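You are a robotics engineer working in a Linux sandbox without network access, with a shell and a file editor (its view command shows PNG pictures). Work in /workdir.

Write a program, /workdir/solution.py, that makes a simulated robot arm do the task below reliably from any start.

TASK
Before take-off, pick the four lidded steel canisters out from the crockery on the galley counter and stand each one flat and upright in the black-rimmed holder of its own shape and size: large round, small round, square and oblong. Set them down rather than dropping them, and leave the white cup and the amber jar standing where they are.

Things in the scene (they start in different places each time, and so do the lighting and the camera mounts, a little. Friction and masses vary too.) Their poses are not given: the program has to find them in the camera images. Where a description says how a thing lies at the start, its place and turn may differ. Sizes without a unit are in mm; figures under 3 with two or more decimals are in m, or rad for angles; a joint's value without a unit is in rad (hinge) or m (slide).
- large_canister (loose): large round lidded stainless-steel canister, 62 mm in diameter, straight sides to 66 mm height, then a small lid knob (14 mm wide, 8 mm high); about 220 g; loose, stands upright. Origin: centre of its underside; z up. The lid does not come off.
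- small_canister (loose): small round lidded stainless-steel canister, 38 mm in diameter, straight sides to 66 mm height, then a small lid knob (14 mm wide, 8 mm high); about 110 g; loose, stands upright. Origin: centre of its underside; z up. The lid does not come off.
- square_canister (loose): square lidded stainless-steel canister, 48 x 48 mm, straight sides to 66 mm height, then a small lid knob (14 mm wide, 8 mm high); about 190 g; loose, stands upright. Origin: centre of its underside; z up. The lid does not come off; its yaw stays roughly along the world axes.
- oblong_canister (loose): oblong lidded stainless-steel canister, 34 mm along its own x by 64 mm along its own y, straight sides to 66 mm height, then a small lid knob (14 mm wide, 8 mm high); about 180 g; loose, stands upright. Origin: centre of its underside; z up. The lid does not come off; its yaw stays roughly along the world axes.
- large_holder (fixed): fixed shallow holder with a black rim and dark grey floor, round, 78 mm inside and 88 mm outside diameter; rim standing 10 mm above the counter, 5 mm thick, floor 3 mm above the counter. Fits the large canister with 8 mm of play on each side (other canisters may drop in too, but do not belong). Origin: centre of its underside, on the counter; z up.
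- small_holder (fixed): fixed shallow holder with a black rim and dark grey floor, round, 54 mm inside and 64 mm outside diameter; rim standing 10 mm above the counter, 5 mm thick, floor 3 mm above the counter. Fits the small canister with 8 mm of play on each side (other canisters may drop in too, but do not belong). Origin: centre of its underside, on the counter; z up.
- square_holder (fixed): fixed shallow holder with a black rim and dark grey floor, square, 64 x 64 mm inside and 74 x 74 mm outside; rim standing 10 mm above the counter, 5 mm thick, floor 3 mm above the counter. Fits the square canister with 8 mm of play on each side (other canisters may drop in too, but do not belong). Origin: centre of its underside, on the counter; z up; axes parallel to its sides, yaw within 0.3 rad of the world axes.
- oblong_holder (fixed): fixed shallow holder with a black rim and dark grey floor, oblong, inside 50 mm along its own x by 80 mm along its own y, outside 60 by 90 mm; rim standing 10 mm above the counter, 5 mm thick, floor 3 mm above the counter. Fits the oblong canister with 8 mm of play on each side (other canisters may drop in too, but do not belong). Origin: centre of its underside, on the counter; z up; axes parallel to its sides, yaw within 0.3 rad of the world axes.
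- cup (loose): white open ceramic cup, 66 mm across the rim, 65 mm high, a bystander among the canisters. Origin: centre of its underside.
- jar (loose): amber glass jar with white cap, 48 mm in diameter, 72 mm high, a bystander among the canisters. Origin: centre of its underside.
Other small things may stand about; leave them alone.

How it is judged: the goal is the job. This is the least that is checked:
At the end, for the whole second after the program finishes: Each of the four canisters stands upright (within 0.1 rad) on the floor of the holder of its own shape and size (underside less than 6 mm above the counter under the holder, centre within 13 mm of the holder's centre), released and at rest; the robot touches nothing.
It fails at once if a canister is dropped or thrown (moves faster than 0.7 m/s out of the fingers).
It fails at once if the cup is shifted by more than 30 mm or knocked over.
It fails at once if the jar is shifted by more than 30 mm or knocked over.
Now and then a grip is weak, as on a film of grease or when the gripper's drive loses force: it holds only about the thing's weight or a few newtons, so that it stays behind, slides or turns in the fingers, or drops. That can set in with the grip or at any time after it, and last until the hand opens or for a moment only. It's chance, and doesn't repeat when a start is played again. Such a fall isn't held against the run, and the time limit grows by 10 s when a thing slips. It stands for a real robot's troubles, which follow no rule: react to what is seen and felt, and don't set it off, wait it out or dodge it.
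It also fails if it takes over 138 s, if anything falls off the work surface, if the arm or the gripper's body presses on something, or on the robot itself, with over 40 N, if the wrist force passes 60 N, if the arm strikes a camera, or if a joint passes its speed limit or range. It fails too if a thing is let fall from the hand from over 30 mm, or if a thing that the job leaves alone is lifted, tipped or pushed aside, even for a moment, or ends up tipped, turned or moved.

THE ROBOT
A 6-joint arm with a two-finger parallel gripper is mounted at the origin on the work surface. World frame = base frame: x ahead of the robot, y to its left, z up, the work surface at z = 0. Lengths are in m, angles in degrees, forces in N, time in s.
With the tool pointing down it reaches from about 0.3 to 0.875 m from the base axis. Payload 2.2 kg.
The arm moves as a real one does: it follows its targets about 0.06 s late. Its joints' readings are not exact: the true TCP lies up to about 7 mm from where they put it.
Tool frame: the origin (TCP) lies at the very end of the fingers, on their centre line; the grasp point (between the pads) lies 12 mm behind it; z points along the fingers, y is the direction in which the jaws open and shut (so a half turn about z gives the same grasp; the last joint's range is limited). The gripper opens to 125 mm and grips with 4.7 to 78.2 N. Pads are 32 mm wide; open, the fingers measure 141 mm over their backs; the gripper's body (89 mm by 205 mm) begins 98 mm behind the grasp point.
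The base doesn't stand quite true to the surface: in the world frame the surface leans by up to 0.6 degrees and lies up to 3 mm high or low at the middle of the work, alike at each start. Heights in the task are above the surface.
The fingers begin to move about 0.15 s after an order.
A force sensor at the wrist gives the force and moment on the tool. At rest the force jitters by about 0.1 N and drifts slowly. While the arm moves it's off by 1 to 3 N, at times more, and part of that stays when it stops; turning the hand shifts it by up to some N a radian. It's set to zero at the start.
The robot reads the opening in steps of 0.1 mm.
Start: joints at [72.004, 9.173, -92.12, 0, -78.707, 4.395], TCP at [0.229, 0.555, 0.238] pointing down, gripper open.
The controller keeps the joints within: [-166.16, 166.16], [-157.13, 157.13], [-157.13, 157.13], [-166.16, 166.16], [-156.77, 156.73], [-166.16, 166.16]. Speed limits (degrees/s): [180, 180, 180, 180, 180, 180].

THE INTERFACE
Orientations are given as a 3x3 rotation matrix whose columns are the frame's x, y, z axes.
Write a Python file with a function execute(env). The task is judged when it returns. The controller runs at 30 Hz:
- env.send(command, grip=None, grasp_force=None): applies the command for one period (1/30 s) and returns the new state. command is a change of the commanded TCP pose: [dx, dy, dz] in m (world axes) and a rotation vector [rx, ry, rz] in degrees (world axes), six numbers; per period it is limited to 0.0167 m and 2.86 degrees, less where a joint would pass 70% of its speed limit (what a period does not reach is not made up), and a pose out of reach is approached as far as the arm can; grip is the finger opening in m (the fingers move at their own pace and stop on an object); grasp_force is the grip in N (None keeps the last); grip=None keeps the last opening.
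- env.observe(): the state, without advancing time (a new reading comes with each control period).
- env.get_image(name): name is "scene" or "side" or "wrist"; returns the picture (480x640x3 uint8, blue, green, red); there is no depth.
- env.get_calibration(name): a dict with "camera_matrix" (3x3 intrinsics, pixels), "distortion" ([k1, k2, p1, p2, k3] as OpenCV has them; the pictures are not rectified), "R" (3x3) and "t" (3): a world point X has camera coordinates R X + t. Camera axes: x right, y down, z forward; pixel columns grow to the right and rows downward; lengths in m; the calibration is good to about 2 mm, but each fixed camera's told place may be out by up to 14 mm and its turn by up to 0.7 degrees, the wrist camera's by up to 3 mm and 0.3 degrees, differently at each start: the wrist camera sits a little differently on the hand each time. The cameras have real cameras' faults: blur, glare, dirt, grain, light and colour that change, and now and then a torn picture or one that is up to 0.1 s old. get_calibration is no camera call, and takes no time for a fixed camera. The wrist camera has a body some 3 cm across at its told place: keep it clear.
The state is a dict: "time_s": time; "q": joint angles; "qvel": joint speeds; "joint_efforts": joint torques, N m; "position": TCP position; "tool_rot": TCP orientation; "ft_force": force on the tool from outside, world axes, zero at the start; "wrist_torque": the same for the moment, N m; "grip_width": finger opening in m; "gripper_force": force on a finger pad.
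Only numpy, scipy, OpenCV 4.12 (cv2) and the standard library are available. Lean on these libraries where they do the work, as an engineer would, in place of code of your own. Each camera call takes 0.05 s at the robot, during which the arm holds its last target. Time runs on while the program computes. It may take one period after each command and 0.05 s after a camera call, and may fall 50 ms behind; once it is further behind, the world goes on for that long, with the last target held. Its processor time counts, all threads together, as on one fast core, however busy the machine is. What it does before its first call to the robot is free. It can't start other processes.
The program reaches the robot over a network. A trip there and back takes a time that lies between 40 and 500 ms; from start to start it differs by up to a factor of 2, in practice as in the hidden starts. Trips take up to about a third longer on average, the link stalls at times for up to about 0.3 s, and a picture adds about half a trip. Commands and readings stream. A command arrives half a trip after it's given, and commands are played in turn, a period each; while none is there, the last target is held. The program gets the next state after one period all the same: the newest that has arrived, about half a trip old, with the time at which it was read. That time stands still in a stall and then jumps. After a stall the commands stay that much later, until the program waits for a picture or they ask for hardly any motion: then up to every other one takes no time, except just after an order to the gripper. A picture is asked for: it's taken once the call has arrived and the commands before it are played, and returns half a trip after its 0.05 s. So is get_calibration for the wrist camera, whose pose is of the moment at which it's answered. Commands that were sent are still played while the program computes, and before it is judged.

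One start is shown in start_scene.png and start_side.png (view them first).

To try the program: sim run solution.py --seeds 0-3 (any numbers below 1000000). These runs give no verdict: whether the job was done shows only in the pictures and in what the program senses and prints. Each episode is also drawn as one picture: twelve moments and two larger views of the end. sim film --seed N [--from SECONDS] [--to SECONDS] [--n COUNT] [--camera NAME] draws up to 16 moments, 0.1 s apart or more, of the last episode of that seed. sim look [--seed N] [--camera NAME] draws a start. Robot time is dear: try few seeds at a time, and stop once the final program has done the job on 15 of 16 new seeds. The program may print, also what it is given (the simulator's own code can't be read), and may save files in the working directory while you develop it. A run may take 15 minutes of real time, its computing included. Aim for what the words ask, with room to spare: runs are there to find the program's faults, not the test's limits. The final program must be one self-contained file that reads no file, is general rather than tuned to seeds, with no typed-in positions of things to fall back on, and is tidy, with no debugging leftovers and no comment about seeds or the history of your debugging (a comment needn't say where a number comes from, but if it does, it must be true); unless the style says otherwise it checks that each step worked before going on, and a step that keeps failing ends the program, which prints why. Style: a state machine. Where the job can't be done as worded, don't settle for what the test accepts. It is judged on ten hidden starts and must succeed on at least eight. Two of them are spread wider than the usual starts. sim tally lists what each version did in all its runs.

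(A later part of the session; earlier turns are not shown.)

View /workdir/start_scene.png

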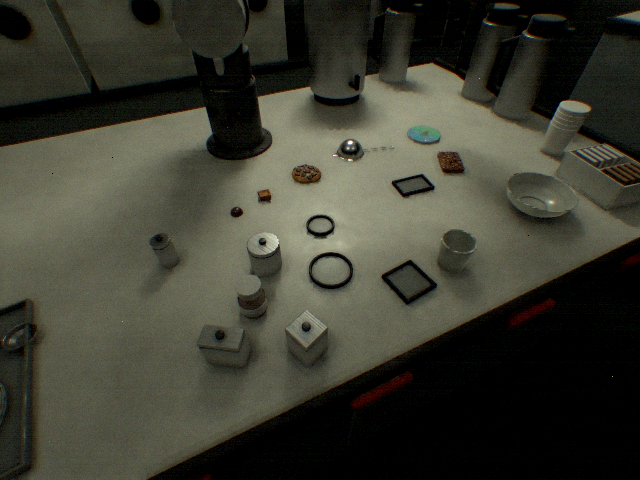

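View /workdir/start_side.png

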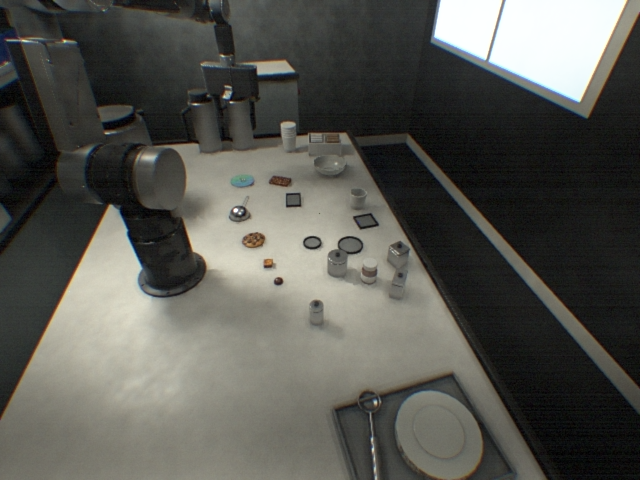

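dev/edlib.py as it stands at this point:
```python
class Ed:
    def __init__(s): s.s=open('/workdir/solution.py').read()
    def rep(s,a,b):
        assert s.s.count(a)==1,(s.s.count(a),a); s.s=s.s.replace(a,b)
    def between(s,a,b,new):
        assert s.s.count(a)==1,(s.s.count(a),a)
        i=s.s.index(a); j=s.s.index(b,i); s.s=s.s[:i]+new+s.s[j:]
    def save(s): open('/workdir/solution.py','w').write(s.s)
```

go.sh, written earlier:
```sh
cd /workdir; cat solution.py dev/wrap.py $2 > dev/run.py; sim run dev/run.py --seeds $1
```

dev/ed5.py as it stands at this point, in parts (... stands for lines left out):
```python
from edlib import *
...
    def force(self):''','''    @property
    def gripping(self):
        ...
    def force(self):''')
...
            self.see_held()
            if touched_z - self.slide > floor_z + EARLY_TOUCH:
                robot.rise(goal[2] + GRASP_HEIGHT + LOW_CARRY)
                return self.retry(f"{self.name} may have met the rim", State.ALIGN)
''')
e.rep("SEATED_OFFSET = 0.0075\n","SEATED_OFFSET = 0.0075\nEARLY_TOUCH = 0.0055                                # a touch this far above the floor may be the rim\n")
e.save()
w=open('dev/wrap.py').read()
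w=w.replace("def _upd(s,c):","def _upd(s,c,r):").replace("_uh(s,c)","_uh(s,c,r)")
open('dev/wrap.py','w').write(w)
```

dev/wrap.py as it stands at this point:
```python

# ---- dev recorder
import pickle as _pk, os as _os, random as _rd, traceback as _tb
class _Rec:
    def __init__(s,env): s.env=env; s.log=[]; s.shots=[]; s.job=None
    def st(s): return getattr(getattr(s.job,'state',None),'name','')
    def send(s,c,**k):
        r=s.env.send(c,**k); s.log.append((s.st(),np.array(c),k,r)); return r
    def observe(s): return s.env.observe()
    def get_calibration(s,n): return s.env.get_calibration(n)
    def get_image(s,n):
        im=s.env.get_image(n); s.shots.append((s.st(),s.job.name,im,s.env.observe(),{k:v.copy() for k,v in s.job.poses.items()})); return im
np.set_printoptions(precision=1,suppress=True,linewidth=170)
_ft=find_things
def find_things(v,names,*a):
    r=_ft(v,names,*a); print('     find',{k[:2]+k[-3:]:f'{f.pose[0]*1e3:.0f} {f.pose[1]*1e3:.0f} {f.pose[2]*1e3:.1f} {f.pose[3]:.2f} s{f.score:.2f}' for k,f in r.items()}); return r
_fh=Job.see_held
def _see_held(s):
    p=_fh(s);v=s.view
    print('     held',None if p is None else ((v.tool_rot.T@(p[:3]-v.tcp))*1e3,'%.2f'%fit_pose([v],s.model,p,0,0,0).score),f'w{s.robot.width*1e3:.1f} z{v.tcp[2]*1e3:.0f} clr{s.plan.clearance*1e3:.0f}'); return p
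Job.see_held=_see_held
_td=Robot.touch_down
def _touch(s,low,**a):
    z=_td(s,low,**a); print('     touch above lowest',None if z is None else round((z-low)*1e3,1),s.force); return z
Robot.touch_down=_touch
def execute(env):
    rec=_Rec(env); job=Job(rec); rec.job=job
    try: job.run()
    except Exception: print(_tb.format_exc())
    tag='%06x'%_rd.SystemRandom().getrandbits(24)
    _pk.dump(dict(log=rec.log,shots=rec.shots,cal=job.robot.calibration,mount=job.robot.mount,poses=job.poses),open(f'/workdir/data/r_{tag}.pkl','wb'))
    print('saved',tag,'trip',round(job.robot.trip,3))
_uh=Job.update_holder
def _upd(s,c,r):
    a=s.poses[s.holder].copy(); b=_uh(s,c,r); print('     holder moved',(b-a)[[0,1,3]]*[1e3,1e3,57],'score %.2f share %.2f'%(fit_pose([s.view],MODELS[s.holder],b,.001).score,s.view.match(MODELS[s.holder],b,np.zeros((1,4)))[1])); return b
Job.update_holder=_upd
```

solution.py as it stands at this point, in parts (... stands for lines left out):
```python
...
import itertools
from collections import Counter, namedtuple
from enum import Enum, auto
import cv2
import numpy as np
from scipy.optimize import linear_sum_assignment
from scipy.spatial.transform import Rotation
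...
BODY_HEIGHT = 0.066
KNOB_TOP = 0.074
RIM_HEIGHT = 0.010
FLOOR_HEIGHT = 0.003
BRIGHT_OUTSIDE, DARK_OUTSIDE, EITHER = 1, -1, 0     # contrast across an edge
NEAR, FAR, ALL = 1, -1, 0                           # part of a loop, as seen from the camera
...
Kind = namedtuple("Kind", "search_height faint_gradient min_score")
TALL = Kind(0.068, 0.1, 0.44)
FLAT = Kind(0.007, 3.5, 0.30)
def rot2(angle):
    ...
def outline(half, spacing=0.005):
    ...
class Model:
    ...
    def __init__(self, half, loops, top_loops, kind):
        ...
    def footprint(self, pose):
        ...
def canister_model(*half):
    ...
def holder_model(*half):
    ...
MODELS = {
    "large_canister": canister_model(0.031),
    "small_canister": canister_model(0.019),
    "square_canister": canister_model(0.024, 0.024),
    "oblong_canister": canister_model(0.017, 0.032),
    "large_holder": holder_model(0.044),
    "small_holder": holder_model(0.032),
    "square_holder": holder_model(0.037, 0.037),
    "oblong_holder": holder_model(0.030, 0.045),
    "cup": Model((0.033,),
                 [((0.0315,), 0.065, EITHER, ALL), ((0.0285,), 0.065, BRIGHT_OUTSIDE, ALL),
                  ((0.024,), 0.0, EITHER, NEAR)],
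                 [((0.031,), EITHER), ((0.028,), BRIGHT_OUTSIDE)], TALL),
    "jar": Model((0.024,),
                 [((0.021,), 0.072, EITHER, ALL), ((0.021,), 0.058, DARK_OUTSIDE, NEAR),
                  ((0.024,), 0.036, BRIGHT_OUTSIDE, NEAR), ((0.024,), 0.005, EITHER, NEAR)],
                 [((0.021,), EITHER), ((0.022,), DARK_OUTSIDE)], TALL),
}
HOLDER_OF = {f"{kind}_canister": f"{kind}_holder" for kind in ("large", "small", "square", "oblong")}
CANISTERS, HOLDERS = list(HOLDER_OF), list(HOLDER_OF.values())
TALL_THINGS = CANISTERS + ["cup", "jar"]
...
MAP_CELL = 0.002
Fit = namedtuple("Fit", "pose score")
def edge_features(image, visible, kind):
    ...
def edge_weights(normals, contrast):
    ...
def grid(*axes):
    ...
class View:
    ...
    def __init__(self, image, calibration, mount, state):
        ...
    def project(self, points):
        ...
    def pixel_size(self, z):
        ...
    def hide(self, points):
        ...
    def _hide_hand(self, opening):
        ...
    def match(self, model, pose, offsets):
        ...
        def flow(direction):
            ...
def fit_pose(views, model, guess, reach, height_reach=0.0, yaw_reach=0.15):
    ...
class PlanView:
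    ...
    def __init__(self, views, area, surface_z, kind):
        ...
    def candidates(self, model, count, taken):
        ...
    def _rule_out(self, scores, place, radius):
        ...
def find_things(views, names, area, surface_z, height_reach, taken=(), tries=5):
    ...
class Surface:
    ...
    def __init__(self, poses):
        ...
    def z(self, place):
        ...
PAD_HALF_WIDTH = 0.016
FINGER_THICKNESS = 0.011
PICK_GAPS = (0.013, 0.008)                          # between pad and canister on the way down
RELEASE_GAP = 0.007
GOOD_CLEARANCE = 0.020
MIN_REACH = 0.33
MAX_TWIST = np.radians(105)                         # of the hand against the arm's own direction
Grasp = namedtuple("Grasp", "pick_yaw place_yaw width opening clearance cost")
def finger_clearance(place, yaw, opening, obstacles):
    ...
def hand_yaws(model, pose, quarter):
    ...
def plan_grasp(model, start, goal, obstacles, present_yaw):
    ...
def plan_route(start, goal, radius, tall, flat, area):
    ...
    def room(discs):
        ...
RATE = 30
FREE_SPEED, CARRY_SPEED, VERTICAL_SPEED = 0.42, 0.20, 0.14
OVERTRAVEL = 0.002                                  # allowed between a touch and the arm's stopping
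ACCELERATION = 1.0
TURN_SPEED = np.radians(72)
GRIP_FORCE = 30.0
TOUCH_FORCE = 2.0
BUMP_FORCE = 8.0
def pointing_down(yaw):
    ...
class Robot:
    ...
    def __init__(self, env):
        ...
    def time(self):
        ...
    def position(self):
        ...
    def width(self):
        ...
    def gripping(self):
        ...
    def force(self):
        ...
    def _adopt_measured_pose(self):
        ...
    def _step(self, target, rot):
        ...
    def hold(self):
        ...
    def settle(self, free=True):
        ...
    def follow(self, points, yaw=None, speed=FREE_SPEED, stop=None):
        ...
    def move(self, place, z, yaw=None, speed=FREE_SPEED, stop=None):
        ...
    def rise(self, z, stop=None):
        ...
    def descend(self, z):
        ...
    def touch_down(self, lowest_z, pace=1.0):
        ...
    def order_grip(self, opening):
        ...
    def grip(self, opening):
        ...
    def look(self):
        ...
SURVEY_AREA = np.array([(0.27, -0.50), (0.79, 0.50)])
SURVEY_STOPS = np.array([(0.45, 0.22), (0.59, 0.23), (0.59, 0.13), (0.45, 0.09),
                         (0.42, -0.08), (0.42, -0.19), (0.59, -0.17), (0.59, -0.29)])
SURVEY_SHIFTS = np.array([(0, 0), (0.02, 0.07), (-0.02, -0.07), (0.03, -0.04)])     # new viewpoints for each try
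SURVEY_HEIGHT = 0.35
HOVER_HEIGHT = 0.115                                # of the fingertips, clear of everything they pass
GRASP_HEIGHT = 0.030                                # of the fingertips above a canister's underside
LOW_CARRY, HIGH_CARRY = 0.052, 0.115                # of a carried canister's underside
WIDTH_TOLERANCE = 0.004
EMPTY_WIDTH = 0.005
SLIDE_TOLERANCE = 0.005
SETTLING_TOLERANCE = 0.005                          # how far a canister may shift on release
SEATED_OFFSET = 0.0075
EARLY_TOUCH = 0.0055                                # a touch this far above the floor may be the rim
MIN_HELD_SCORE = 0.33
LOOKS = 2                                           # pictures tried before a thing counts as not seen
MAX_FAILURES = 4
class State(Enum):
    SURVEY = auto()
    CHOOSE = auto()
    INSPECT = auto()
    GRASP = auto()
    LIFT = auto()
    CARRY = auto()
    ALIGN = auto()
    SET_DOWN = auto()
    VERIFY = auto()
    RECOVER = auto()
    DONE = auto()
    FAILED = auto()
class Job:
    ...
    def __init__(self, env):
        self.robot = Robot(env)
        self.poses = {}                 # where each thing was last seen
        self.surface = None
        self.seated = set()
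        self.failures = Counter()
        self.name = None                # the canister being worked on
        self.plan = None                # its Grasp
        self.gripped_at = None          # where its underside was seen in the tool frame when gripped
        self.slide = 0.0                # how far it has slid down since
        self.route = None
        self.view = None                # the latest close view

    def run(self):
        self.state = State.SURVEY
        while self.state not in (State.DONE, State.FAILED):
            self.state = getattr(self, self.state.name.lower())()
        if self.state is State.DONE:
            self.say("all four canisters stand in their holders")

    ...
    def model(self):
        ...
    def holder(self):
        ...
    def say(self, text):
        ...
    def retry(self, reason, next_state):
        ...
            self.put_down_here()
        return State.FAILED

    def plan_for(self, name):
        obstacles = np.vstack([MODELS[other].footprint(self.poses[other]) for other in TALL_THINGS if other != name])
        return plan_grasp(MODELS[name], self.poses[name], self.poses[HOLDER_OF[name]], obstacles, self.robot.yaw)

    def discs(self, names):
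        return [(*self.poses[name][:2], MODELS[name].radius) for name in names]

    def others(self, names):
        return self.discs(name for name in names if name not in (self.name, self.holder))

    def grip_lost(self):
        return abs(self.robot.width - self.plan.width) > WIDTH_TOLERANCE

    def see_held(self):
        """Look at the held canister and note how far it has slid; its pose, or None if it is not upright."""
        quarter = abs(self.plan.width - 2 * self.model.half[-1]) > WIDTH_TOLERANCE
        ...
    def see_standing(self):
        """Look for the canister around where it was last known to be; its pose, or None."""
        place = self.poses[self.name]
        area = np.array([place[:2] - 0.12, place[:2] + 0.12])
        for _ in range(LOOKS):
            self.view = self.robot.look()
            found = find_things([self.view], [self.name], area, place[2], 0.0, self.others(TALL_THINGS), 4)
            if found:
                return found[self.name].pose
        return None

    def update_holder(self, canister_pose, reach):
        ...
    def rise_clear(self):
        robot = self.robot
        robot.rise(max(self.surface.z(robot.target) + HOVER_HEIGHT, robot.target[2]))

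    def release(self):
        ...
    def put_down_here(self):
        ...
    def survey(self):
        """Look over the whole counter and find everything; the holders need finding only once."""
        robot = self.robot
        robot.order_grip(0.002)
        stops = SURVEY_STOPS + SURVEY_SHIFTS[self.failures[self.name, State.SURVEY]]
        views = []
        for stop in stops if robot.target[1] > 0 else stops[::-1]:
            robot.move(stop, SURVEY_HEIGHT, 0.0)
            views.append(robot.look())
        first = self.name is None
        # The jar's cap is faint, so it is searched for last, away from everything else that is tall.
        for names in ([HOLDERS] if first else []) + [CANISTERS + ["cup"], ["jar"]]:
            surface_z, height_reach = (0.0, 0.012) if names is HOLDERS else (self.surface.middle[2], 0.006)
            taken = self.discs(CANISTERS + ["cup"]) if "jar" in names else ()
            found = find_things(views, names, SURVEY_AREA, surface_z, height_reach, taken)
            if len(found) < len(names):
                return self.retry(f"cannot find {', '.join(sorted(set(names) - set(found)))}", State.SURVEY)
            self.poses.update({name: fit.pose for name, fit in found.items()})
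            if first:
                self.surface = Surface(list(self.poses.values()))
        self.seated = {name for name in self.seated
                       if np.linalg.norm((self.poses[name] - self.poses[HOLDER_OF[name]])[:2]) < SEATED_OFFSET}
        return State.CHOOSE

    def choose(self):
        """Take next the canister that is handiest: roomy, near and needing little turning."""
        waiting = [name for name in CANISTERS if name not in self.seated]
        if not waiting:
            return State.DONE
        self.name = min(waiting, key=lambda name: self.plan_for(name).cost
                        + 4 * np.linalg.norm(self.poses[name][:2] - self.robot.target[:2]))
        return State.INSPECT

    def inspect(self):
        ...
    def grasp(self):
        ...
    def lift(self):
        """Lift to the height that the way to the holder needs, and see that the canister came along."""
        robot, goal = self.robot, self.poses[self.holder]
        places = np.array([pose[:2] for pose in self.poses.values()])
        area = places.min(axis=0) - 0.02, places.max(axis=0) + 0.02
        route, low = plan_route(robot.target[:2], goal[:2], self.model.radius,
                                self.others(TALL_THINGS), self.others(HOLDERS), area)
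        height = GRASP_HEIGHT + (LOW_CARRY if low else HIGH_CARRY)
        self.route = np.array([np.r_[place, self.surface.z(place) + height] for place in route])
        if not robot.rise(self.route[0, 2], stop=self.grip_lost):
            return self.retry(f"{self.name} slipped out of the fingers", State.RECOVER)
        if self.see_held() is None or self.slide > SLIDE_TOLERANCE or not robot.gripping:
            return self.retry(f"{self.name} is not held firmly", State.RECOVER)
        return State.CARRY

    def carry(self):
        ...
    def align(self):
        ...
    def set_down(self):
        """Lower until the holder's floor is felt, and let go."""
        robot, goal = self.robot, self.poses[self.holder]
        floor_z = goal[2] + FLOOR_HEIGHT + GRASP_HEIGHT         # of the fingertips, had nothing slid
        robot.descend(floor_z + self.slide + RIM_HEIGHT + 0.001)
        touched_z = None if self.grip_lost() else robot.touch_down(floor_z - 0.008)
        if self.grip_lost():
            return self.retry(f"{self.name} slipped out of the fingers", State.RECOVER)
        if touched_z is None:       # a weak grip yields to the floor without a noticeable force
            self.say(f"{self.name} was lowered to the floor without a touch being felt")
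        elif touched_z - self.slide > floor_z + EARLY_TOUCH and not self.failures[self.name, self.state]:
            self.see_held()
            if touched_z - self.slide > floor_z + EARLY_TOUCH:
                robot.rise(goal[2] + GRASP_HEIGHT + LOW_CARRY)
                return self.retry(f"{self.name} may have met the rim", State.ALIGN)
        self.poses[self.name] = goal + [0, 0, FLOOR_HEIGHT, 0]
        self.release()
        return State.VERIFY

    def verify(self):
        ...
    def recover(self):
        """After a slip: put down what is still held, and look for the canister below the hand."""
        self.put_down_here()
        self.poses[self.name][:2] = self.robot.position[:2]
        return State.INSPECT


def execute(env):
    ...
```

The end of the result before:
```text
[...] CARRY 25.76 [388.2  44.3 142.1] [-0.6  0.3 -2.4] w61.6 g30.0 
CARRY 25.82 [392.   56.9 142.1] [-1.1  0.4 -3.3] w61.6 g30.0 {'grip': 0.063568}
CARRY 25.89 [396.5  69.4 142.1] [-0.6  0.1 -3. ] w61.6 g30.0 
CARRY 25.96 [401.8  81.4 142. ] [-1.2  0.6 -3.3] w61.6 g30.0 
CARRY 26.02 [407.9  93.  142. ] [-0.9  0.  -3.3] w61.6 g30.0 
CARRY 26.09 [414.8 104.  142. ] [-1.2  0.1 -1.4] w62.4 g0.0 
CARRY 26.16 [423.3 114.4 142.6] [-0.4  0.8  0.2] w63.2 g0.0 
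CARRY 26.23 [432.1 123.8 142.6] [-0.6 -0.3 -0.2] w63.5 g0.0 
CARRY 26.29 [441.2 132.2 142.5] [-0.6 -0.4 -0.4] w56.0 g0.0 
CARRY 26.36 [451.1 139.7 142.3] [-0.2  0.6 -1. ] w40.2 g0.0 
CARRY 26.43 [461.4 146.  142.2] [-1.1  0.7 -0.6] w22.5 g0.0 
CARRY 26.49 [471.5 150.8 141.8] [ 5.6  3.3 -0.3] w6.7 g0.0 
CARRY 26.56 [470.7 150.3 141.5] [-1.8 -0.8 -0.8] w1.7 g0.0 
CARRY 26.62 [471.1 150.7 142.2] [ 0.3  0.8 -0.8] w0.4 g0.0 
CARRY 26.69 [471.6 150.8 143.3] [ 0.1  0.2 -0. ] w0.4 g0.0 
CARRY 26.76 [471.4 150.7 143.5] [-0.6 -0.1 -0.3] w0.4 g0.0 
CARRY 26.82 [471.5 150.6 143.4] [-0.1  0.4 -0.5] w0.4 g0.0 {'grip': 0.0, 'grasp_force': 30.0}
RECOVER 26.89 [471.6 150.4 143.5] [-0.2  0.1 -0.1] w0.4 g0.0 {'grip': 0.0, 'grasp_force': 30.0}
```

```bash
cd /workdir; cat > dev/ed6.py <<'E'
from edlib import *
e=Ed()
e.between("    def discs(self","    def grip_lost",'''    def route_for(self, name):
        places = np.array([pose[:2] for pose in self.poses.values()])
        area = places.min(axis=0) - 0.02, places.max(axis=0) + 0.02
        return plan_route(self.poses[name][:2], self.poses[HOLDER_OF[name]][:2], MODELS[name].radius,
                          self.discs(TALL_THINGS, name), self.discs(HOLDERS, HOLDER_OF[name]), area)

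    def discs(self, names, but=None):
        return [(*self.poses[name][:2], MODELS[name].radius) for name in names if name != but]

''')
e.rep("self.others(TALL_THINGS), 4)","taken, tries=4)")
e.rep("        area = np.array([place[:2] - 0.12, place[:2] + 0.12])\n","        area, taken = np.array([place[:2] - 0.12, place[:2] + 0.12]), self.discs(TALL_THINGS, self.name)\n")
e.between("        robot, goal = self.robot, self.poses[self.holder]\n        places","        height = GRASP",'''        robot = self.robot
        route, low = self.route_for(self.name)
''')
e.between('        """Take next the canister',"        return State.INSPECT",'''        """Take next the canister that is handiest: roomy, near, with little turning and a low route."""
        def effort(name):
            distance = np.linalg.norm(self.poses[name][:2] - self.robot.target[:2])
            return self.plan_for(name).cost + 4 * distance + (0 if self.route_for(name)[1] else 5)

        waiting = [name for name in CANISTERS if name not in self.seated]
        if not waiting:
            return State.DONE
        self.name = min(waiting, key=effort)
''')
e.rep("[:2]) < SEATED_OFFSET}","[:2]) < 2 * SEATED_OFFSET}")
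e.save()
w=open('dev/wrap.py').read()
w=w.replace("def find_things(v,names,*a):\n    r=_ft(v,names,*a)","def find_things(v,names,*a,**k):\n    r=_ft(v,names,*a,**k)")
open('dev/wrap.py','w').write(w)
E
PYTHONPATH=dev python3 dev/ed6.py
cat > dev/inj.py <<'E'

# fault injection: gentle loss on the way, two landings on the rim, a second survey
_c=Job.carry; _a=Job.align; _ch=Job.choose; _N=Counter()
def _carry(s):
    _N['c']+=1
    if _N['c']==2:
        r=s.robot; h=len(s.route)//2; print('   INJECT loss')
        r.follow(s.route[1:h],None,CARRY_SPEED); s.put_down_here(); r.move(r.target[:2]+[.02,.045],r.target[2]); return s.retry('injected',State.RECOVER)
    return _c(s)
def _align(s):
    _N['a']+=1; n=_a(s)
    if _N['a'] in(1,2): print('   INJECT offset'); s.robot.move(s.robot.target[:2]+[.012,0],s.robot.target[2]); s.poses[s.holder][0]+=.012*(_N['a']==2)*.6
    return n
def _choose(s):
    if len(s.seated)==3 and not _N['s']: _N['s']=1; print('   INJECT survey'); return State.SURVEY
    return _ch(s)
Job.carry=_carry; Job.align=_align; Job.choose=_choose
E
sed -i "s/if _N\['c'\]==2:/if len(s.seated)==1 and not _N['l']:\n        _N['l']=1/" dev/inj.py
sh dev/go.sh 15-16 dev/inj.py | sed 's/array//'
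```

```text
seed 15: ran (82.17 s, 6.42 s of it while the program computed)
  peaks (forces smoothed over 0.04 s; joint_speed as a share of its limit): {'wrist_N': 12.23, 'joint_speed': 0.34}
  printed:
         find {'lader': '593 57 -2.8 0.00 s0.67', 'smder': '430 -95 -1.9 0.00 s0.71', 'sqder': '565 -59 -2.6 1.38 s0.62', 'obder': '636 -299 -13.1 -0.08 s0.51'}
         find {'later': '481 85 1.0 0.00 s0.71', 'smter': '386 -297 -4.9 0.00 s0.75', 'sqter': '480 316 0.1 0.49 s0.67', 'obter': '710 -9 -2.6 0.12 s0.64', 'cucup': '638 -152 -3.9 0.00 s0.70'}
         find {'jajar': '629 258 -5.2 0.00 s0.74'}
         find {'smter': '385 -297 -4.7 0.00 s0.60'}
         held (([ 1.4, -3.3, 30. ]), '0.65') w37.4 z26 clr116
         held (([ 1.4, -3.3, 30.1]), '0.66') w37.4 z78 clr116
         held (([ 1.4, -3.3, 30.2]), '0.62') w37.4 z78 clr116
         holder moved [ 0.5 -1.2  0. ] score 0.54 share 0.52
       INJECT offset
         touch above lowest 15.4 [ 0.3 -0.2 -1.7]
         held (([ 1.4, -3.3, 30.2]), '0.63') w37.4 z37 clr116
    [  27.2 s] SET_DOWN failed: small_canister may have met the rim
         held (([ 1.4, -3.3, 30.2]), '0.69') w37.4 z79 clr116
         holder moved [ 0.2 -0.1  0. ] score 0.49 share 0.38
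       INJECT offset
         touch above lowest 15.4 [ 0.6 -0.8 -1.1]
         find {}
         find {}
    [  32.4 s] VERIFY failed: small_canister does not stand in its holder
         find {'later': '481 85 0.4 0.00 s0.72', 'sqter': '480 316 0.7 0.50 s0.67', 'obter': '710 -9 -2.4 0.12 s0.63', 'cucup': '638 -152 -4.0 0.00 s0.70'}
    [  44.1 s] SURVEY failed: cannot find small_canister
         find {'later': '481 85 -0.1 0.00 s0.72', 'sqter': '480 316 -0.4 0.49 s0.68', 'obter': '710 -9 -4.3 0.12 s0.61', 'cucup': '637 -152 -4.8 0.00 s0.71'}
    [  55.9 s] SURVEY failed: cannot find small_canister
         find {'later': '481 85 0.8 0.00 s0.71', 'sqter': '480 316 1.8 0.52 s0.70', 'obter': '710 -9 -2.8 0.12 s0.63', 'cucup': '637 -152 -2.1 0.00 s0.70'}
    [  68.0 s] SURVEY failed: cannot find small_canister
         find {'later': '481 85 0.8 0.00 s0.72', 'sqter': '480 315 1.8 0.50 s0.67', 'obter': '710 -9 -2.5 0.12 s0.63', 'cucup': '637 -152 -2.4 0.00 s0.69'}
    [  79.8 s] SURVEY failed: cannot find small_canister
    [  79.8 s] giving up: SURVEY failed 4 times
    saved bc1b44 trip 0.067
seed 16: ran (120.62 s, 4.01 s of it while the program computed)
  peaks (forces smoothed over 0.04 s; joint_speed as a share of its limit): {'wrist_N': 15.04, 'joint_speed': 0.32}
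  printed:
         find {'lader': '649 165 -2.8 0.00 s0.68', 'smder': '462 -71 -3.1 0.00 s0.71', 'sqder': '538 -336 -3.0 0.29 s0.62', 'obder': '353 228 0.9 0.08 s0.69'}
         find {'later': '388 -267 -6.3 0.00 s0.70', 'smter': '529 109 -1.6 0.00 s0.70', 'sqter': '556 -25 -2.0 0.27 s0.62', 'obter': '423 291 -3.7 0.15 s0.60', 'cucup': '653 288 -3.7 0.00 s0.75'}
         find {'jajar': '620 -142 -3.9 0.00 s0.73'}
         find {'sqter': '556 -27 -3.1 0.25 s0.65'}
         held (([ 1.9, -0.8, 30. ]), '0.55') w47.9 z28 clr58
         held (([ 1.9, -0.8, 30.5]), '0.53') w47.9 z79 clr58
         held (([ 1.9, -0.8, 29.9]), '0.60') w47.9 z78 clr58
         holder moved [ 0.8 -3.3  0.4] score 0.45 share 0.37
       INJECT offset
         touch above lowest 14.6 [-0.3 -0.1 -2. ]
         held (([ 1.9, -0.8, 29.8]), '0.65') w47.9 z36 clr58
    [  30.3 s] SET_DOWN failed: square_canister may have met the rim
         held (([ 1.9, -0.8, 29.8]), '0.62') w47.9 z79 clr58
         holder moved [-0.2  0.1 -0.5] score 0.30 share 0.32
       INJECT offset
         touch above lowest 14.6 [-0.8  0.1 -2.4]
         find {'sqter': '538 -344 -0.7 0.28 s0.54'}
         holder moved [-6.  -0.3  0.8] score 0.39 share 0.46
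    [  35.9 s] VERIFY failed: square_canister shifted 9 mm and is 4 mm off centre
         find {'sqter': '537 -344 -3.7 0.28 s0.54'}
         held (([ 0.2, -0.3, 30. ]), '0.44') w47.9 z27 clr94
         held (([ 0.2, -0.3, 30.2]), '0.43') w47.9 z79 clr94
         held (([ 0.2, -0.3, 30.2]), '0.44') w47.9 z77 clr94
         holder moved [-0.1  0.   0. ] score 0.46 share 0.39
         touch above lowest 6.4 [-0.5  0.1 -2. ]
         find {'sqter': '540 -341 -0.7 0.32 s0.52'}
         holder moved [-0.3  0.2 -0.2] score 0.35 share 0.48
    [  47.5 s] square_canister stands in its holder, 0.8 mm off centre
         find {'later': '388 -267 -3.5 0.00 s0.66'}
         held (([ 0.4, -0.7, 30. ]), '0.59') w61.6 z27 clr39
         held (([ 0.4, -0.7, 30.5]), '0.58') w61.6 z79 clr39
       INJECT loss
         touch above lowest 5.1 [-0.3 -0.1 -0. ]
    [  63.7 s] CARRY failed: injected
         find {'later': '561 -57 -3.0 0.00 s0.61'}
         find {'later': '561 -55 -3.1 0.00 s0.63'}
         held (([-0.5, -0.7, 30. ]), '0.57') w61.6 z27 clr24
         held (([-0.5, -0.7, 30.2]), '0.54') w61.6 z79 clr24
         held (([-0.5, -0.7, 30.3]), '0.52') w61.6 z79 clr24
         holder moved [ 0.8 -3.6  0. ] score 0.47 share 0.45
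         touch above lowest 8.6 [-0.7  0.  -3. ]
         find {'later': '650 162 0.3 0.00 s0.60'}
         holder moved [-0.1 -0.1  0. ] score 0.53 share 0.50
    [  79.4 s] large_canister stands in its holder, 1.1 mm off centre
         find {'smter': '530 106 -2.8 0.00 s0.64'}
         held (([ 0.6, -1.1, 30. ]), '0.60') w37.4 z28 clr84
         held (([ 0.6, -1.1, 29.9]), '0.59') w37.4 z80 clr84
         held (([ 0.6, -1.1, 30.2]), '0.61') w37.4 z78 clr84
         holder moved [0.1 0.6 0. ] score 0.44 share 0.48
         touch above lowest 8.6 [-0.4 -0.5 -1.6]
         find {'smter': '461 -71 -0.1 0.00 s0.64'}
         holder moved [-1.4 -3.4  0. ] score 0.46 share 0.61
    [  92.7 s] small_canister stands in its holder, 3.0 mm off centre
       INJECT survey
         find {'later': '649 164 3.0 0.00 s0.74', 'smter': '462 -70 1.9 0.00 s0.71', 'sqter': '541 -339 -1.1 0.28 s0.60', 'obter': '424 291 -3.1 0.17 s0.60', 'cucup': '654 288 -4.1 0.00 s0.76'}
         find {'jajar': '620 -142 -3.2 0.00 s0.73'}
         find {'obter': '426 290 -2.3 0.14 s0.66'}
         held (([ 0.5, -1. , 30. ]), '0.57') w63.9 z29 clr176
         held (([ 0.5, -1. , 30.4]), '0.51') w63.9 z80 clr176
         held (([ 0.5, -1. , 30.3]), '0.52') w63.9 z79 clr176
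         holder moved [ 1.3 -1.6  0. ] score 0.55 share 0.43
         touch above lowest 9.2 [-0.8 -0.1 -1.2]
         find {'obter': '353 226 0.6 0.08 s0.67'}
         holder moved [-0.1  0.2  0.3] score 0.55 share 0.50
    [ 119.0 s] oblong_canister stands in its holder, 1.1 mm off centre
    [ 119.0 s] all four canisters stand in their holders
    saved 269e52 trip 0.117
seed 15 drawn, picture: /workdir/pics/film_29_15.png
seed 16 drawn, picture: /workdir/pics/film_29_16.png
2 run
```

```bash
cd /workdir; cat > dev/ed7.py <<'E'
from edlib import *
e=Ed()
e.between("        elif touched_z - self.slide > floor_z","        self.poses[self.name] = goal +",'''        elif touched_z - self.slide > floor_z + EARLY_TOUCH:
            # Not the rim if the canister has merely slid, or if aligning it anew led to the same spot.
            self.see_held()
            same_spot = np.linalg.norm(robot.position[:2] - self.early_touch_at) < 0.003
            if touched_z - self.slide > floor_z + EARLY_TOUCH and not same_spot:
                self.early_touch_at = robot.position[:2]
                robot.rise(goal[2] + GRASP_HEIGHT + LOW_CARRY)
                return self.retry(f"{self.name} may have met the rim", State.ALIGN)
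''')
e.rep("        self.route = None\n","        self.route = None               # of the fingertips, from the canister to its holder\n        self.early_touch_at = np.full(2, np.inf)\n")
e.rep("        self.robot = Robot(env)\n","        self.robot = Robot(env)\n        self.state = State.SURVEY\n")
e.rep("    def run(self):\n        self.state = State.SURVEY\n","    def run(self):\n")
e.save()
E
PYTHONPATH=dev python3 dev/ed7.py; sed -n '150,900p' solution.py; awk 'length>120' solution.py
```

```text

def grid(*axes):
    return np.stack(np.meshgrid(*axes), -1).reshape(-1, len(axes)).astype(float)


class View:
    """An undistorted wrist picture with its pose, its edges and the part that the hand hides."""

    def __init__(self, image, calibration, mount, state):
        self.K = np.asarray(calibration["camera_matrix"])
        self.tool_rot, self.tcp = np.asarray(state["tool_rot"]), np.asarray(state["position"])
        self.rot = self.tool_rot @ mount[0]
        self.centre = self.tcp + self.tool_rot @ mount[1]
        self.image = cv2.undistort(image, self.K, np.asarray(calibration["distortion"]))
        grey = cv2.medianBlur(cv2.cvtColor(self.image, cv2.COLOR_BGR2GRAY), 3)
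        self.brightness = np.log(grey.astype(np.float32) + 20)
        self.mask = np.zeros_like(grey)
        self.mask[5:-5, 5:-5] = 1
        self._hide_hand(state["grip_width"])
        self.edges = {kind: edge_features(self.brightness, self.mask > 0, kind) for kind in (TALL, FLAT)}

    def project(self, points):
        pixels = (points - self.centre) @ (self.rot @ self.K.T)
        return pixels[..., :2] / pixels[..., 2:]

    def pixel_size(self, z):
        return (self.centre[2] - z) / self.K[0, 0]

    def hide(self, points):
        """Leave out the part of the picture covered by the convex body with these corners."""
        cv2.fillConvexPoly(self.mask, cv2.convexHull(self.project(points).astype(np.int32)), 0)

    def _hide_hand(self, opening):
        for side in (1, -1):
            finger = [(x, side * (opening / 2 + y), z) for x in (-0.016, 0.017)
                      for y, z in ((-0.001, 0.002), (0.012, 0.002), (0.002, -0.11), (0.018, -0.11))]
            self.hide(self.tcp + np.array(finger) @ self.tool_rot.T)
        body_edge = self.project(self.tcp + self.tool_rot @ [0.019, 0, -0.11])
        self.mask[int(body_edge[1]):] = 0

    def match(self, model, pose, offsets):
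        """Edge scores of the poses pose + offsets, and the share of the edges that is in view."""
        turn = rot2(pose[3])
        arms, normals = model.points[:, :2] @ turn.T, model.normals @ turn.T
        points = np.c_[arms, model.points[:, 2]] + pose[:3]
        exposed = model.part * np.sum((self.centre - points)[:, :2] * normals, axis=1) >= 0
        pixels = self.project(points)
        col, row = np.clip(pixels, 0, np.array(self.mask.shape[::-1]) - 1).astype(int).T
        seen = exposed & (self.mask[row, col] > 0)
        share = seen.sum() / exposed.sum()
        if share < 0.3:
            return np.zeros(len(offsets)), 0.0
        points, pixels = points[seen], pixels[seen]
        quarter_turn = np.array([[0, 1, 0], [-1, 0, 0]])

        def flow(direction):
            return (self.project(points + 0.001 * direction) - pixels) / 0.001

        along = flow(normals[seen] @ quarter_turn)
        across = along @ quarter_turn[:, :2] / np.linalg.norm(along, axis=1, keepdims=True)
        flows = np.array([flow(direction).ravel() for direction in (*np.eye(3), arms[seen] @ quarter_turn)])
        moved = np.float32(offsets) @ np.float32(flows) + np.float32(pixels.ravel())
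        samples = cv2.remap(self.edges[model.kind], moved.reshape(len(offsets), -1, 2), None, cv2.INTER_LINEAR)
        weights = np.float32(edge_weights(across, model.contrast[seen]))
        return samples.reshape(len(offsets), -1) @ weights.ravel() / len(points), share


def fit_pose(views, model, guess, reach, height_reach=0.0, yaw_reach=0.15):
    """Coarse-to-fine grid search for the pose near a guess that fits all the views best."""
    pose = np.array(guess, float)
    pixel = views[0].pixel_size(pose[2] + model.kind.search_height)
    spans = np.array([reach, reach, height_reach, 0.0 if model.round else yaw_reach])
    steps = pixel * np.array([1.5, 1.5, 3.0, 2.0 / model.radius])
    for _ in range(5):
        offsets = grid(*[np.arange(-n, n + 1) * step for n, step in zip(np.ceil(spans / steps), steps)])
        scores = sum(np.multiply(*view.match(model, pose, offsets)) for view in views)
        if scores.max() <= 0:
            return Fit(pose, 0.0)
        pose += offsets[scores.argmax()]
        steps = steps * 0.6
        spans = np.where(spans > 0, steps, 0)
    # Each view's own pose is a little off, so each is scored where it fits best close by.
    slack = pixel * np.arange(-2, 3)
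    scores, shares = zip(*(view.match(model, pose, grid(slack, slack, [0], [0])) for view in views))
    return Fit(pose, np.max(scores, axis=1) @ shares / max(sum(shares), 0.4 * min(len(views), 3)))


class PlanView:
    """Edge features in a level search plane, averaged over the views (rows are y, columns x)."""

    def __init__(self, views, area, surface_z, kind):
        self.origin, z = np.array(area[0]), surface_z + kind.search_height
        size = tuple(((area[1] - self.origin) / MAP_CELL).astype(int))
        total, count = 0, 0
        for view in views:
            plane = np.c_[[MAP_CELL, 0, 0], [0, MAP_CELL, 0], np.r_[self.origin, z] - view.centre]
            warp = view.K @ view.rot.T @ plane
            image = cv2.GaussianBlur(view.brightness, (0, 0), 0.3 * MAP_CELL / view.pixel_size(z))
            image = cv2.warpPerspective(image, warp, size, flags=cv2.WARP_INVERSE_MAP | cv2.INTER_LINEAR)
            mask = cv2.warpPerspective(view.mask, warp, size, flags=cv2.WARP_INVERSE_MAP)
            total, count = total + edge_features(image, mask > 0, kind), count + mask
        self.channels = cv2.split(total / np.maximum(count, 1.5).astype(np.float32)[..., None])

    def candidates(self, model, count, taken):
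        """The places (x, y, yaw) outside the taken discs at which the model's top edges fit best."""
        yaws = [0.0] if model.round else np.arange(0, model.period - 0.01, np.pi / 18)
        size = int(model.radius / MAP_CELL) + 2
        maps = []
        for yaw in yaws:
            kernel = np.zeros((2 * size + 1, 2 * size + 1, 4), np.float32)
            for half, contrast in model.top_loops:
                points, normals = outline(half, MAP_CELL)
                col, row = (np.round(points @ rot2(yaw).T / MAP_CELL).astype(int) + size).T
                weights = edge_weights(normals @ rot2(yaw).T, np.full(len(points), contrast))
                np.add.at(kernel, (row, col), weights / np.sqrt(len(points)))
            maps.append(sum(cv2.filter2D(channel, -1, part, borderType=cv2.BORDER_CONSTANT)
                            for channel, part in zip(self.channels, cv2.split(kernel)) if part.any()))
        maps = np.array(maps)
        best, found = maps.max(axis=0), []
        for x, y, radius in taken:
            self._rule_out(best, (x, y), radius + 0.010)
        for _ in range(count):
            col, row = cv2.minMaxLoc(best)[3]
            place = self.origin + MAP_CELL * np.array([col, row])
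            found.append((*place, yaws[maps[:, row, col].argmax()]))
            self._rule_out(best, place, 0.015)
        return found

    def _rule_out(self, scores, place, radius):
        centre = np.round((place - self.origin) / MAP_CELL).astype(int)
        cv2.circle(scores, centre.tolist(), int(radius / MAP_CELL), -1e9, -1)


def find_things(views, names, area, surface_z, height_reach, taken=(), tries=5):
    """Search an area for things of one Kind; each gets a site of its own. Returns their Fits."""
    kind = MODELS[names[0]].kind
    plan = PlanView(views, area, surface_z, kind)
    sites, fits = [], {}
    for row, name in enumerate(names):
        for x, y, yaw in plan.candidates(MODELS[name], tries, taken):
            fit = fit_pose(views, MODELS[name], (x, y, surface_z, yaw), 0.004 if height_reach else 0.010, height_reach)
            col = next((i for i, site in enumerate(sites) if np.linalg.norm(site - fit.pose[:2]) < 0.025), None)
            if col is None:
                col = len(sites)
                sites.append(fit.pose[:2])
            if (row, col) not in fits or fit.score > fits[row, col].score:
                fits[row, col] = fit
    margins = np.zeros((len(names), len(sites)))
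    for cell, fit in fits.items():
        margins[cell] = max(fit.score - kind.min_score, 0)
    return {names[row]: fits[row, col] for row, col in zip(*linear_sum_assignment(-margins)) if margins[row, col] > 0}


class Surface:
    """The counter's height as a nearly level plane through the things that stand on it."""

    def __init__(self, poses):
        points = np.array(poses)[:, :3]
        self.middle = points.mean(axis=0)
        spread = points - self.middle
        damping = 0.3 * np.eye(2)
        self.slope = np.linalg.solve(spread[:, :2].T @ spread[:, :2] + damping, spread[:, :2].T @ spread[:, 2])

    def z(self, place):
        return self.middle[2] + (place[:2] - self.middle[:2]) @ self.slope


# ---------------------------------------------------------------- planning

PAD_HALF_WIDTH = 0.016
FINGER_THICKNESS = 0.011
PICK_GAPS = (0.013, 0.008)                          # between pad and canister on the way down
RELEASE_GAP = 0.007
GOOD_CLEARANCE = 0.020
MIN_REACH = 0.33
MAX_TWIST = np.radians(105)                         # of the hand against the arm's own direction

Grasp = namedtuple("Grasp", "pick_yaw place_yaw width opening clearance cost")


def finger_clearance(place, yaw, opening, obstacles):
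    """Least distance from the fingers of a hand at this place and yaw to the obstacle points."""
    local = np.abs((obstacles - place[:2]) @ rot2(yaw))
    outside = local - [PAD_HALF_WIDTH, opening / 2 + FINGER_THICKNESS]
    return np.linalg.norm(np.maximum(outside, 0), axis=1).min()


def hand_yaws(model, pose, quarter):
    """Reachable hand yaws that meet a thing squarely; quarter 0 closes along its y, 1 along its x."""
    step = np.pi / 18 if model.round else model.period
    yaws = pose[3] + quarter * np.pi / 2 + step * np.arange(-36, 37)
    return yaws[np.abs(yaws - np.arctan2(pose[1], pose[0])) <= MAX_TWIST]


def plan_grasp(model, start, goal, obstacles, present_yaw):
    """The grasp with room for the fingers at both ends of the move and with the least turning."""
    options = []
    for quarter in ((0,) if model.half[0] == model.half[-1] else (0, 1)):
        width = 2 * model.half[-1 + quarter]
        places = [(yaw, finger_clearance(goal, yaw, width + 2 * RELEASE_GAP, obstacles))
                  for yaw in hand_yaws(model, goal, quarter)]
        for pick_yaw, gap in itertools.product(hand_yaws(model, start, quarter), PICK_GAPS):
            pick_room = finger_clearance(start, pick_yaw, width + 2 * gap, obstacles)
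            for place_yaw, place_room in places:
                shortfall = sum(max(GOOD_CLEARANCE - room, 0) ** 2 for room in (pick_room, place_room))
                turning = 0.5 * abs(pick_yaw - present_yaw) + abs(place_yaw - pick_yaw) + 0.2 * abs(place_yaw)
                cost = 3e4 * shortfall + turning + 200 * (PICK_GAPS[0] - gap) + 30 * width
                options.append(Grasp(pick_yaw, place_yaw, width, width + 2 * gap, min(pick_room, place_room), cost))
    return min(options, key=lambda grasp: grasp.cost)


def plan_route(start, goal, radius, tall, flat, area):
    """A smooth level route for a disc that keeps away from the tall and the flat discs (x, y, radius).

    Returns its points, and whether it passes all tall discs with enough room to be taken low.
    """
    t = np.linspace(0, 1, 40)[:, None]
    shifts = grid(*[np.linspace(-0.18, 0.18, 7)] * 2)
    first = (2 * start + goal) / 3 + shifts[:, None, None]
    second = (start + 2 * goal) / 3 + shifts[None, :, None]
    routes = (1 - t) ** 3 * start + 3 * t * (1 - t) * ((1 - t) * first + t * second) + t ** 3 * goal
    routes = routes.reshape(-1, len(t), 2)
    steps = np.diff(routes, axis=1)
    lengths = np.linalg.norm(steps, axis=2)

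    def room(discs):
        return np.min([np.linalg.norm(routes - (x, y), axis=2) - r for x, y, r in discs], axis=0) - radius

    tall_room = room(tall)
    reach = np.linalg.norm(routes, axis=2)
    usable = np.all((routes >= area[0]) & (routes <= area[1]), axis=(1, 2))
    usable &= reach.min(axis=1) >= min(MIN_REACH, reach[0, 0], reach[0, -1])
    needed = np.clip(min(tall_room[0, 0], tall_room[0, -1]) - 0.002, 0.008, 0.015)
    low = usable & (tall_room.min(axis=1) >= needed)
    weights = 1 + 2 * (room(flat) < 0) + 100 * np.maximum(0.04 - tall_room, 0)
    bending = np.linalg.norm(np.diff(steps, axis=1), axis=2).sum(axis=1)
    cost = np.sum(lengths * weights[:, 1:], axis=1) + 3 * bending
    return routes[np.lexsort((cost, ~usable, ~low))[0]], low.any()


# ---------------------------------------------------------------- the robot

RATE = 30
FREE_SPEED, CARRY_SPEED, VERTICAL_SPEED = 0.42, 0.20, 0.14
OVERTRAVEL = 0.002                                  # allowed between a touch and the arm's stopping
ACCELERATION = 1.0
TURN_SPEED = np.radians(72)
GRIP_FORCE = 30.0
TOUCH_FORCE = 2.0
BUMP_FORCE = 8.0


def pointing_down(yaw):
    c, s = np.cos(yaw), np.sin(yaw)
    return np.array([[c, s, 0], [s, -c, 0], [0, 0, -1]])


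class Robot:
    """Smooth, watched moves of the downward hand, the gripper and the wrist camera."""

    def __init__(self, env):
        self.env = env
        times = []
        for _ in range(3):
            self.calibration = env.get_calibration("wrist")
            self.state = env.observe()
            times.append(self.time)
        self.trip = np.diff(times).min()
        self.creep_speed = np.clip(OVERTRAVEL / (self.trip + 0.1), 0.005, 0.012)
        self.mount = None
        self._adopt_measured_pose()
        self.yaw = np.arctan2(self.rot[1, 0], self.rot[0, 0])

    @property
    def time(self):
        return self.state["time_s"]

    @property
    def position(self):
        return np.array(self.state["position"])

    @property
    def width(self):
        return self.state["grip_width"]

    @property
    def gripping(self):
        return self.state["gripper_force"] > 0.5 * GRIP_FORCE

    @property
    def force(self):
        return np.array(self.state["ft_force"])

    def _adopt_measured_pose(self):
        self.target, self.rot = self.position, np.array(self.state["tool_rot"])

    def _step(self, target, rot):
        """Command one period; tells whether a fresh reading came back."""
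        turn = Rotation.from_matrix(rot @ self.rot.T).as_rotvec(degrees=True)
        before = self.time
        self.state = self.env.send([*(target - self.target), *turn])
        self.target, self.rot = target, rot
        return self.time > before

    def hold(self):
        return self._step(self.target, self.rot)

    def settle(self, free=True):
        """Wait until the arm has played its commands and is still. A free arm is then at its target."""
        start, still = self.time, 0
        while still < 3 and self.time < start + self.trip + 1.5:
            if self.hold():
                waited = self.time - start - self.trip
                arrived = waited > (0.1 if np.linalg.norm(self.position - self.target) < 0.002 else 0.5)
                still = still + 1 if arrived and np.abs(self.state["qvel"]).max() < 1.0 else 0
< truncated lines 316-404 >
...              # how far a canister may shift on release
SEATED_OFFSET = 0.0075
EARLY_TOUCH = 0.0055                                # a touch this far above the floor may be the rim
MIN_HELD_SCORE = 0.33
LOOKS = 2                                           # pictures tried before a thing counts as not seen
MAX_FAILURES = 4


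class State(Enum):
    SURVEY = auto()
    CHOOSE = auto()
    INSPECT = auto()
    GRASP = auto()
    LIFT = auto()
    CARRY = auto()
    ALIGN = auto()
    SET_DOWN = auto()
    VERIFY = auto()
    RECOVER = auto()
    DONE = auto()
    FAILED = auto()


class Job:
    """The state machine: each state has a method of its name, which returns the next state."""

    def __init__(self, env):
        self.robot = Robot(env)
        self.state = State.SURVEY
        self.poses = {}                 # where each thing was last seen
        self.surface = None
        self.seated = set()
        self.failures = Counter()
        self.name = None                # the canister being worked on
        self.plan = None                # its Grasp
        self.gripped_at = None          # where its underside was seen in the tool frame when gripped
        self.slide = 0.0                # how far it has slid down since
        self.route = None               # of the fingertips, from the canister to its holder
        self.early_touch_at = np.full(2, np.inf)
        self.view = None                # the latest close view

    def run(self):
        while self.state not in (State.DONE, State.FAILED):
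            self.state = getattr(self, self.state.name.lower())()
        if self.state is State.DONE:
            self.say("all four canisters stand in their holders")

    # ---- helpers

    @property
    def model(self):
        return MODELS[self.name]

    @property
    def holder(self):
        return HOLDER_OF[self.name]

    def say(self, text):
        print(f"[{self.robot.time:6.1f} s] {text}")

    def retry(self, reason, next_state):
        """Note that this step failed; go on to next_state unless it keeps failing."""
        self.failures[self.name, self.state] += 1
        self.say(f"{self.state.name} failed: {reason}")
        if self.failures[self.name, self.state] < MAX_FAILURES:
            return next_state
        self.say(f"giving up: {self.state.name} failed {MAX_FAILURES} times")
        if next_state is State.RECOVER:
            self.put_down_here()
        return State.FAILED

    def plan_for(self, name):
        obstacles = np.vstack([MODELS[other].footprint(self.poses[other]) for other in TALL_THINGS if other != name])
        return plan_grasp(MODELS[name], self.poses[name], self.poses[HOLDER_OF[name]], obstacles, self.robot.yaw)

    def route_for(self, name):
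        places = np.array([pose[:2] for pose in self.poses.values()])
        area = places.min(axis=0) - 0.02, places.max(axis=0) + 0.02
        return plan_route(self.poses[name][:2], self.poses[HOLDER_OF[name]][:2], MODELS[name].radius,
                          self.discs(TALL_THINGS, name), self.discs(HOLDERS, HOLDER_OF[name]), area)

    def discs(self, names, but=None):
        return [(*self.poses[name][:2], MODELS[name].radius) for name in names if name != but]

    def grip_lost(self):
        return abs(self.robot.width - self.plan.width) > WIDTH_TOLERANCE

    def see_held(self):
        """Look at the held canister and note how far it has slid; its pose, or None if it is not upright."""
        quarter = abs(self.plan.width - 2 * self.model.half[-1]) > WIDTH_TOLERANCE
        yaw = self.robot.yaw + quarter * np.pi / 2
        for _ in range(LOOKS):
            view = self.view = self.robot.look()
            if self.gripped_at is None:
                fit = fit_pose([view], self.model, np.r_[view.tcp - [0, 0, GRASP_HEIGHT], yaw], 0.008, 0.0, 0.0)
            else:
                place = view.tcp + view.tool_rot @ self.gripped_at
                fit = max((fit_pose([view], self.model, np.r_[place - [0, 0, slide], yaw], 0.0, 0.006, 0.0)
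                           for slide in (0.003, 0.015, 0.027)), key=lambda fit: fit.score)
            if fit.score >= MIN_HELD_SCORE:
                in_hand = view.tool_rot.T @ (fit.pose[:3] - view.tcp)
                if self.gripped_at is None:
                    self.gripped_at = in_hand
                self.slide = in_hand[2] - self.gripped_at[2]
                return fit.pose
        return None

    def see_standing(self):
        """Look for the canister around where it was last known to be; its pose, or None."""
        place = self.poses[self.name]
        area, taken = np.array([place[:2] - 0.12, place[:2] + 0.12]), self.discs(TALL_THINGS, self.name)
        for _ in range(LOOKS):
            self.view = self.robot.look()
            found = find_things([self.view], [self.name], area, place[2], 0.0, taken, tries=4)
            if found:
                return found[self.name].pose
        return None

    def update_holder(self, canister_pose, reach):
        """Refine the holder's pose from the part of it that the canister leaves visible in the last view."""
        corners = canister_pose[:2] + 1.1 * (self.model.footprint(canister_pose) - canister_pose[:2])
        self.view.hide(np.array([(x, y, canister_pose[2] + z) for x, y in corners for z in (0, BODY_HEIGHT)]))
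        guess = self.poses[self.holder]
        guess[2] = self.surface.z(guess)
        fit = fit_pose([self.view], MODELS[self.holder], guess, reach, yaw_reach=0.03)
        if fit.score >= FLAT.min_score:
            self.poses[self.holder] = fit.pose
        return self.poses[self.holder]

    def rise_clear(self):
        robot = self.robot
        robot.rise(max(self.surface.z(robot.target) + HOVER_HEIGHT, robot.target[2]))

    def release(self):
        self.robot.grip(self.plan.width + 2 * RELEASE_GAP)
        self.rise_clear()

    def put_down_here(self):
        """Empty the hand without letting anything fall, and rise clear."""
        robot, surface_z = self.robot, self.surface.z(self.robot.target)
        robot.grip(0.0)
        if robot.width > EMPTY_WIDTH:
            robot.descend(min(robot.target[2], surface_z + KNOB_TOP + RIM_HEIGHT))
            robot.touch_down(surface_z + GRASP_HEIGHT - 0.004, pace=1.7)
            self.release()
        else:
            self.rise_clear()

    # ---- states

    def survey(self):
        """Look over the whole counter and find everything; the holders need finding only once."""
        robot = self.robot
        robot.order_grip(0.002)
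        stops = SURVEY_STOPS + SURVEY_SHIFTS[self.failures[self.name, State.SURVEY]]
        views = []
        for stop in stops if robot.target[1] > 0 else stops[::-1]:
            robot.move(stop, SURVEY_HEIGHT, 0.0)
            views.append(robot.look())
        first = self.name is None
        # The jar's cap is faint, so it is searched for last, away from everything else that is tall.
        for names in ([HOLDERS] if first else []) + [CANISTERS + ["cup"], ["jar"]]:
            surface_z, height_reach = (0.0, 0.012) if names is HOLDERS else (self.surface.middle[2], 0.006)
            taken = self.discs(CANISTERS + ["cup"]) if "jar" in names else ()
            found = find_things(views, names, SURVEY_AREA, surface_z, height_reach, taken)
            if len(found) < len(names):
                return self.retry(f"cannot find {', '.join(sorted(set(names) - set(found)))}", State.SURVEY)
            self.poses.update({name: fit.pose for name, fit in found.items()})
            if first:
                self.surface = Surface(list(self.poses.values()))
        self.seated = {name for name in self.seated
                       if np.linalg.norm((self.poses[name] - self.poses[HOLDER_OF[name]])[:2]) < 2 * SEATED_OFFSET}
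        return State.CHOOSE

    def choose(self):
        """Take next the canister that is handiest: roomy, near, with little turning and a low route."""
        def effort(name):
            distance = np.linalg.norm(self.poses[name][:2] - self.robot.target[:2])
            return self.plan_for(name).cost + 4 * distance + (0 if self.route_for(name)[1] else 5)

        waiting = [name for name in CANISTERS if name not in self.seated]
        if not waiting:
            return State.DONE
        self.name = min(waiting, key=effort)
        return State.INSPECT

    def inspect(self):
        """Hover over the canister with the fingers set for it, and measure it from close by."""
        robot = self.robot
        for _ in range(3):
            pose, self.plan = self.poses[self.name], self.plan_for(self.name)
            pose[2] = self.surface.z(pose)
            robot.order_grip(self.plan.opening)
            robot.move(pose, pose[2] + HOVER_HEIGHT, self.plan.pick_yaw)
            seen = self.see_standing()
            if seen is None:
                break
            self.poses[self.name] = seen
            self.plan = self.plan_for(self.name)
            if np.linalg.norm(seen[:2] - pose[:2]) < 0.012 and abs(self.plan.pick_yaw - robot.yaw) < 0.4:
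                if self.plan.clearance < 0.003:
                    return self.retry(f"no room for the fingers beside {self.name} or its holder", State.SURVEY)
                return State.GRASP
        return self.retry(f"{self.name} does not stand where it should", State.SURVEY)

    def grasp(self):
        """Go down round the canister, close, and check its width and its look in the fingers."""
        robot, pose = self.robot, self.poses[self.name]
        robot.order_grip(self.plan.opening)
        robot.move(pose, pose[2] + KNOB_TOP + 0.015, self.plan.pick_yaw, VERTICAL_SPEED)
        robot.grip(self.plan.opening)
        if not robot.descend(pose[2] + GRASP_HEIGHT):
            self.rise_clear()
            return self.retry(f"the fingers bumped into something at {self.name}", State.INSPECT)
        robot.grip(0.0)
        self.gripped_at = None
        if self.grip_lost():
            fault = f"the gripped thing is {robot.width * 1000:.0f} mm wide, unlike {self.name}"
        elif self.see_held() is None:
            fault = f"{self.name} is not seen upright in the fingers"
        elif not robot.gripping:
            fault = f"the grip on {self.name} is weak"
        else:
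            return State.LIFT
        robot.grip(self.plan.opening)
        self.rise_clear()
        return self.retry(fault, State.INSPECT)

    def lift(self):
        """Lift to the height that the way to the holder needs, and see that the canister came along."""
        robot = self.robot
        route, low = self.route_for(self.name)
        height = GRASP_HEIGHT + (LOW_CARRY if low else HIGH_CARRY)
        self.route = np.array([np.r_[place, self.surface.z(place) + height] for place in route])
        if not robot.rise(self.route[0, 2], stop=self.grip_lost):
            return self.retry(f"{self.name} slipped out of the fingers", State.RECOVER)
        if self.see_held() is None or self.slide > SLIDE_TOLERANCE or not robot.gripping:
            return self.retry(f"{self.name} is not held firmly", State.RECOVER)
        return State.CARRY

    def carry(self):
        robot = self.robot
        if robot.follow(self.route[1:], self.plan.place_yaw, CARRY_SPEED, stop=self.grip_lost):
            return State.ALIGN
        robot.grip(0.0)
        if robot.width > EMPTY_WIDTH:       # still caught by its knob: the holder is a safe place for it
            passed = np.linalg.norm(self.route - robot.target, axis=1).argmin()
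            robot.follow(self.route[passed:] + [0, 0, RIM_HEIGHT], self.plan.place_yaw, CARRY_SPEED / 2)
        return self.retry(f"{self.name} slipped out of the fingers", State.RECOVER)

    def align(self):
        """Measure the held canister and its holder in one picture and bring them in line."""
        robot, held = self.robot, self.see_held()
        if held is None:
            return self.retry(f"{self.name} is not upright in the fingers", State.RECOVER)
        goal, period = self.update_holder(held, 0.009), self.model.period
        turn = 0.0 if self.model.round else (goal[3] - held[3] + period / 2) % period - period / 2
        if not robot.move(self.view.tcp[:2] + goal[:2] - held[:2], robot.target[2], robot.yaw + turn,
                          VERTICAL_SPEED, stop=self.grip_lost):
            return self.retry(f"{self.name} slipped out of the fingers", State.RECOVER)
        return State.SET_DOWN

    def set_down(self):
        """Lower until the holder's floor is felt, and let go."""
        robot, goal = self.robot, self.poses[self.holder]
        floor_z = goal[2] + FLOOR_HEIGHT + GRASP_HEIGHT         # of the fingertips, had nothing slid
        robot.descend(floor_z + self.slide + RIM_HEIGHT + 0.001)
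        touched_z = None if self.grip_lost() else robot.touch_down(floor_z - 0.008)
        if self.grip_lost():
            return self.retry(f"{self.name} slipped out of the fingers", State.RECOVER)
        if touched_z is None:       # a weak grip yields to the floor without a noticeable force
            self.say(f"{self.name} was lowered to the floor without a touch being felt")
        elif touched_z - self.slide > floor_z + EARLY_TOUCH:
            # Not the rim if the canister has merely slid, or if aligning it anew led to the same spot.
            self.see_held()
            same_spot = np.linalg.norm(robot.position[:2] - self.early_touch_at) < 0.003
            if touched_z - self.slide > floor_z + EARLY_TOUCH and not same_spot:
                self.early_touch_at = robot.position[:2]
                robot.rise(goal[2] + GRASP_HEIGHT + LOW_CARRY)
                return self.retry(f"{self.name} may have met the rim", State.ALIGN)
        self.poses[self.name] = goal + [0, 0, FLOOR_HEIGHT, 0]
        self.release()
        return State.VERIFY

    def verify(self):
        """See that the released canister has not tipped and stands in the middle of its holder."""
        put_at, seen = self.poses[self.name], self.see_standing()
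        if seen is None:
            return self.retry(f"{self.name} does not stand in its holder", State.SURVEY)
        self.poses[self.name] = seen
        shift = np.linalg.norm((seen - put_at)[:2])
        offset = np.linalg.norm((seen - self.update_holder(seen, 0.005))[:2])
        if shift > SETTLING_TOLERANCE or offset > SEATED_OFFSET:
            return self.retry(f"{self.name} shifted {shift * 1000:.0f} mm and is {offset * 1000:.0f} mm off centre",
                              State.INSPECT)
        self.seated.add(self.name)
        self.say(f"{self.name} stands in its holder, {offset * 1000:.1f} mm off centre")
        return State.CHOOSE

    def recover(self):
        """After a slip: put down what is still held, and look for the canister below the hand."""
        self.put_down_here()
        self.poses[self.name][:2] = self.robot.position[:2]
        return State.INSPECT


def execute(env):
    Job(env).run()
```

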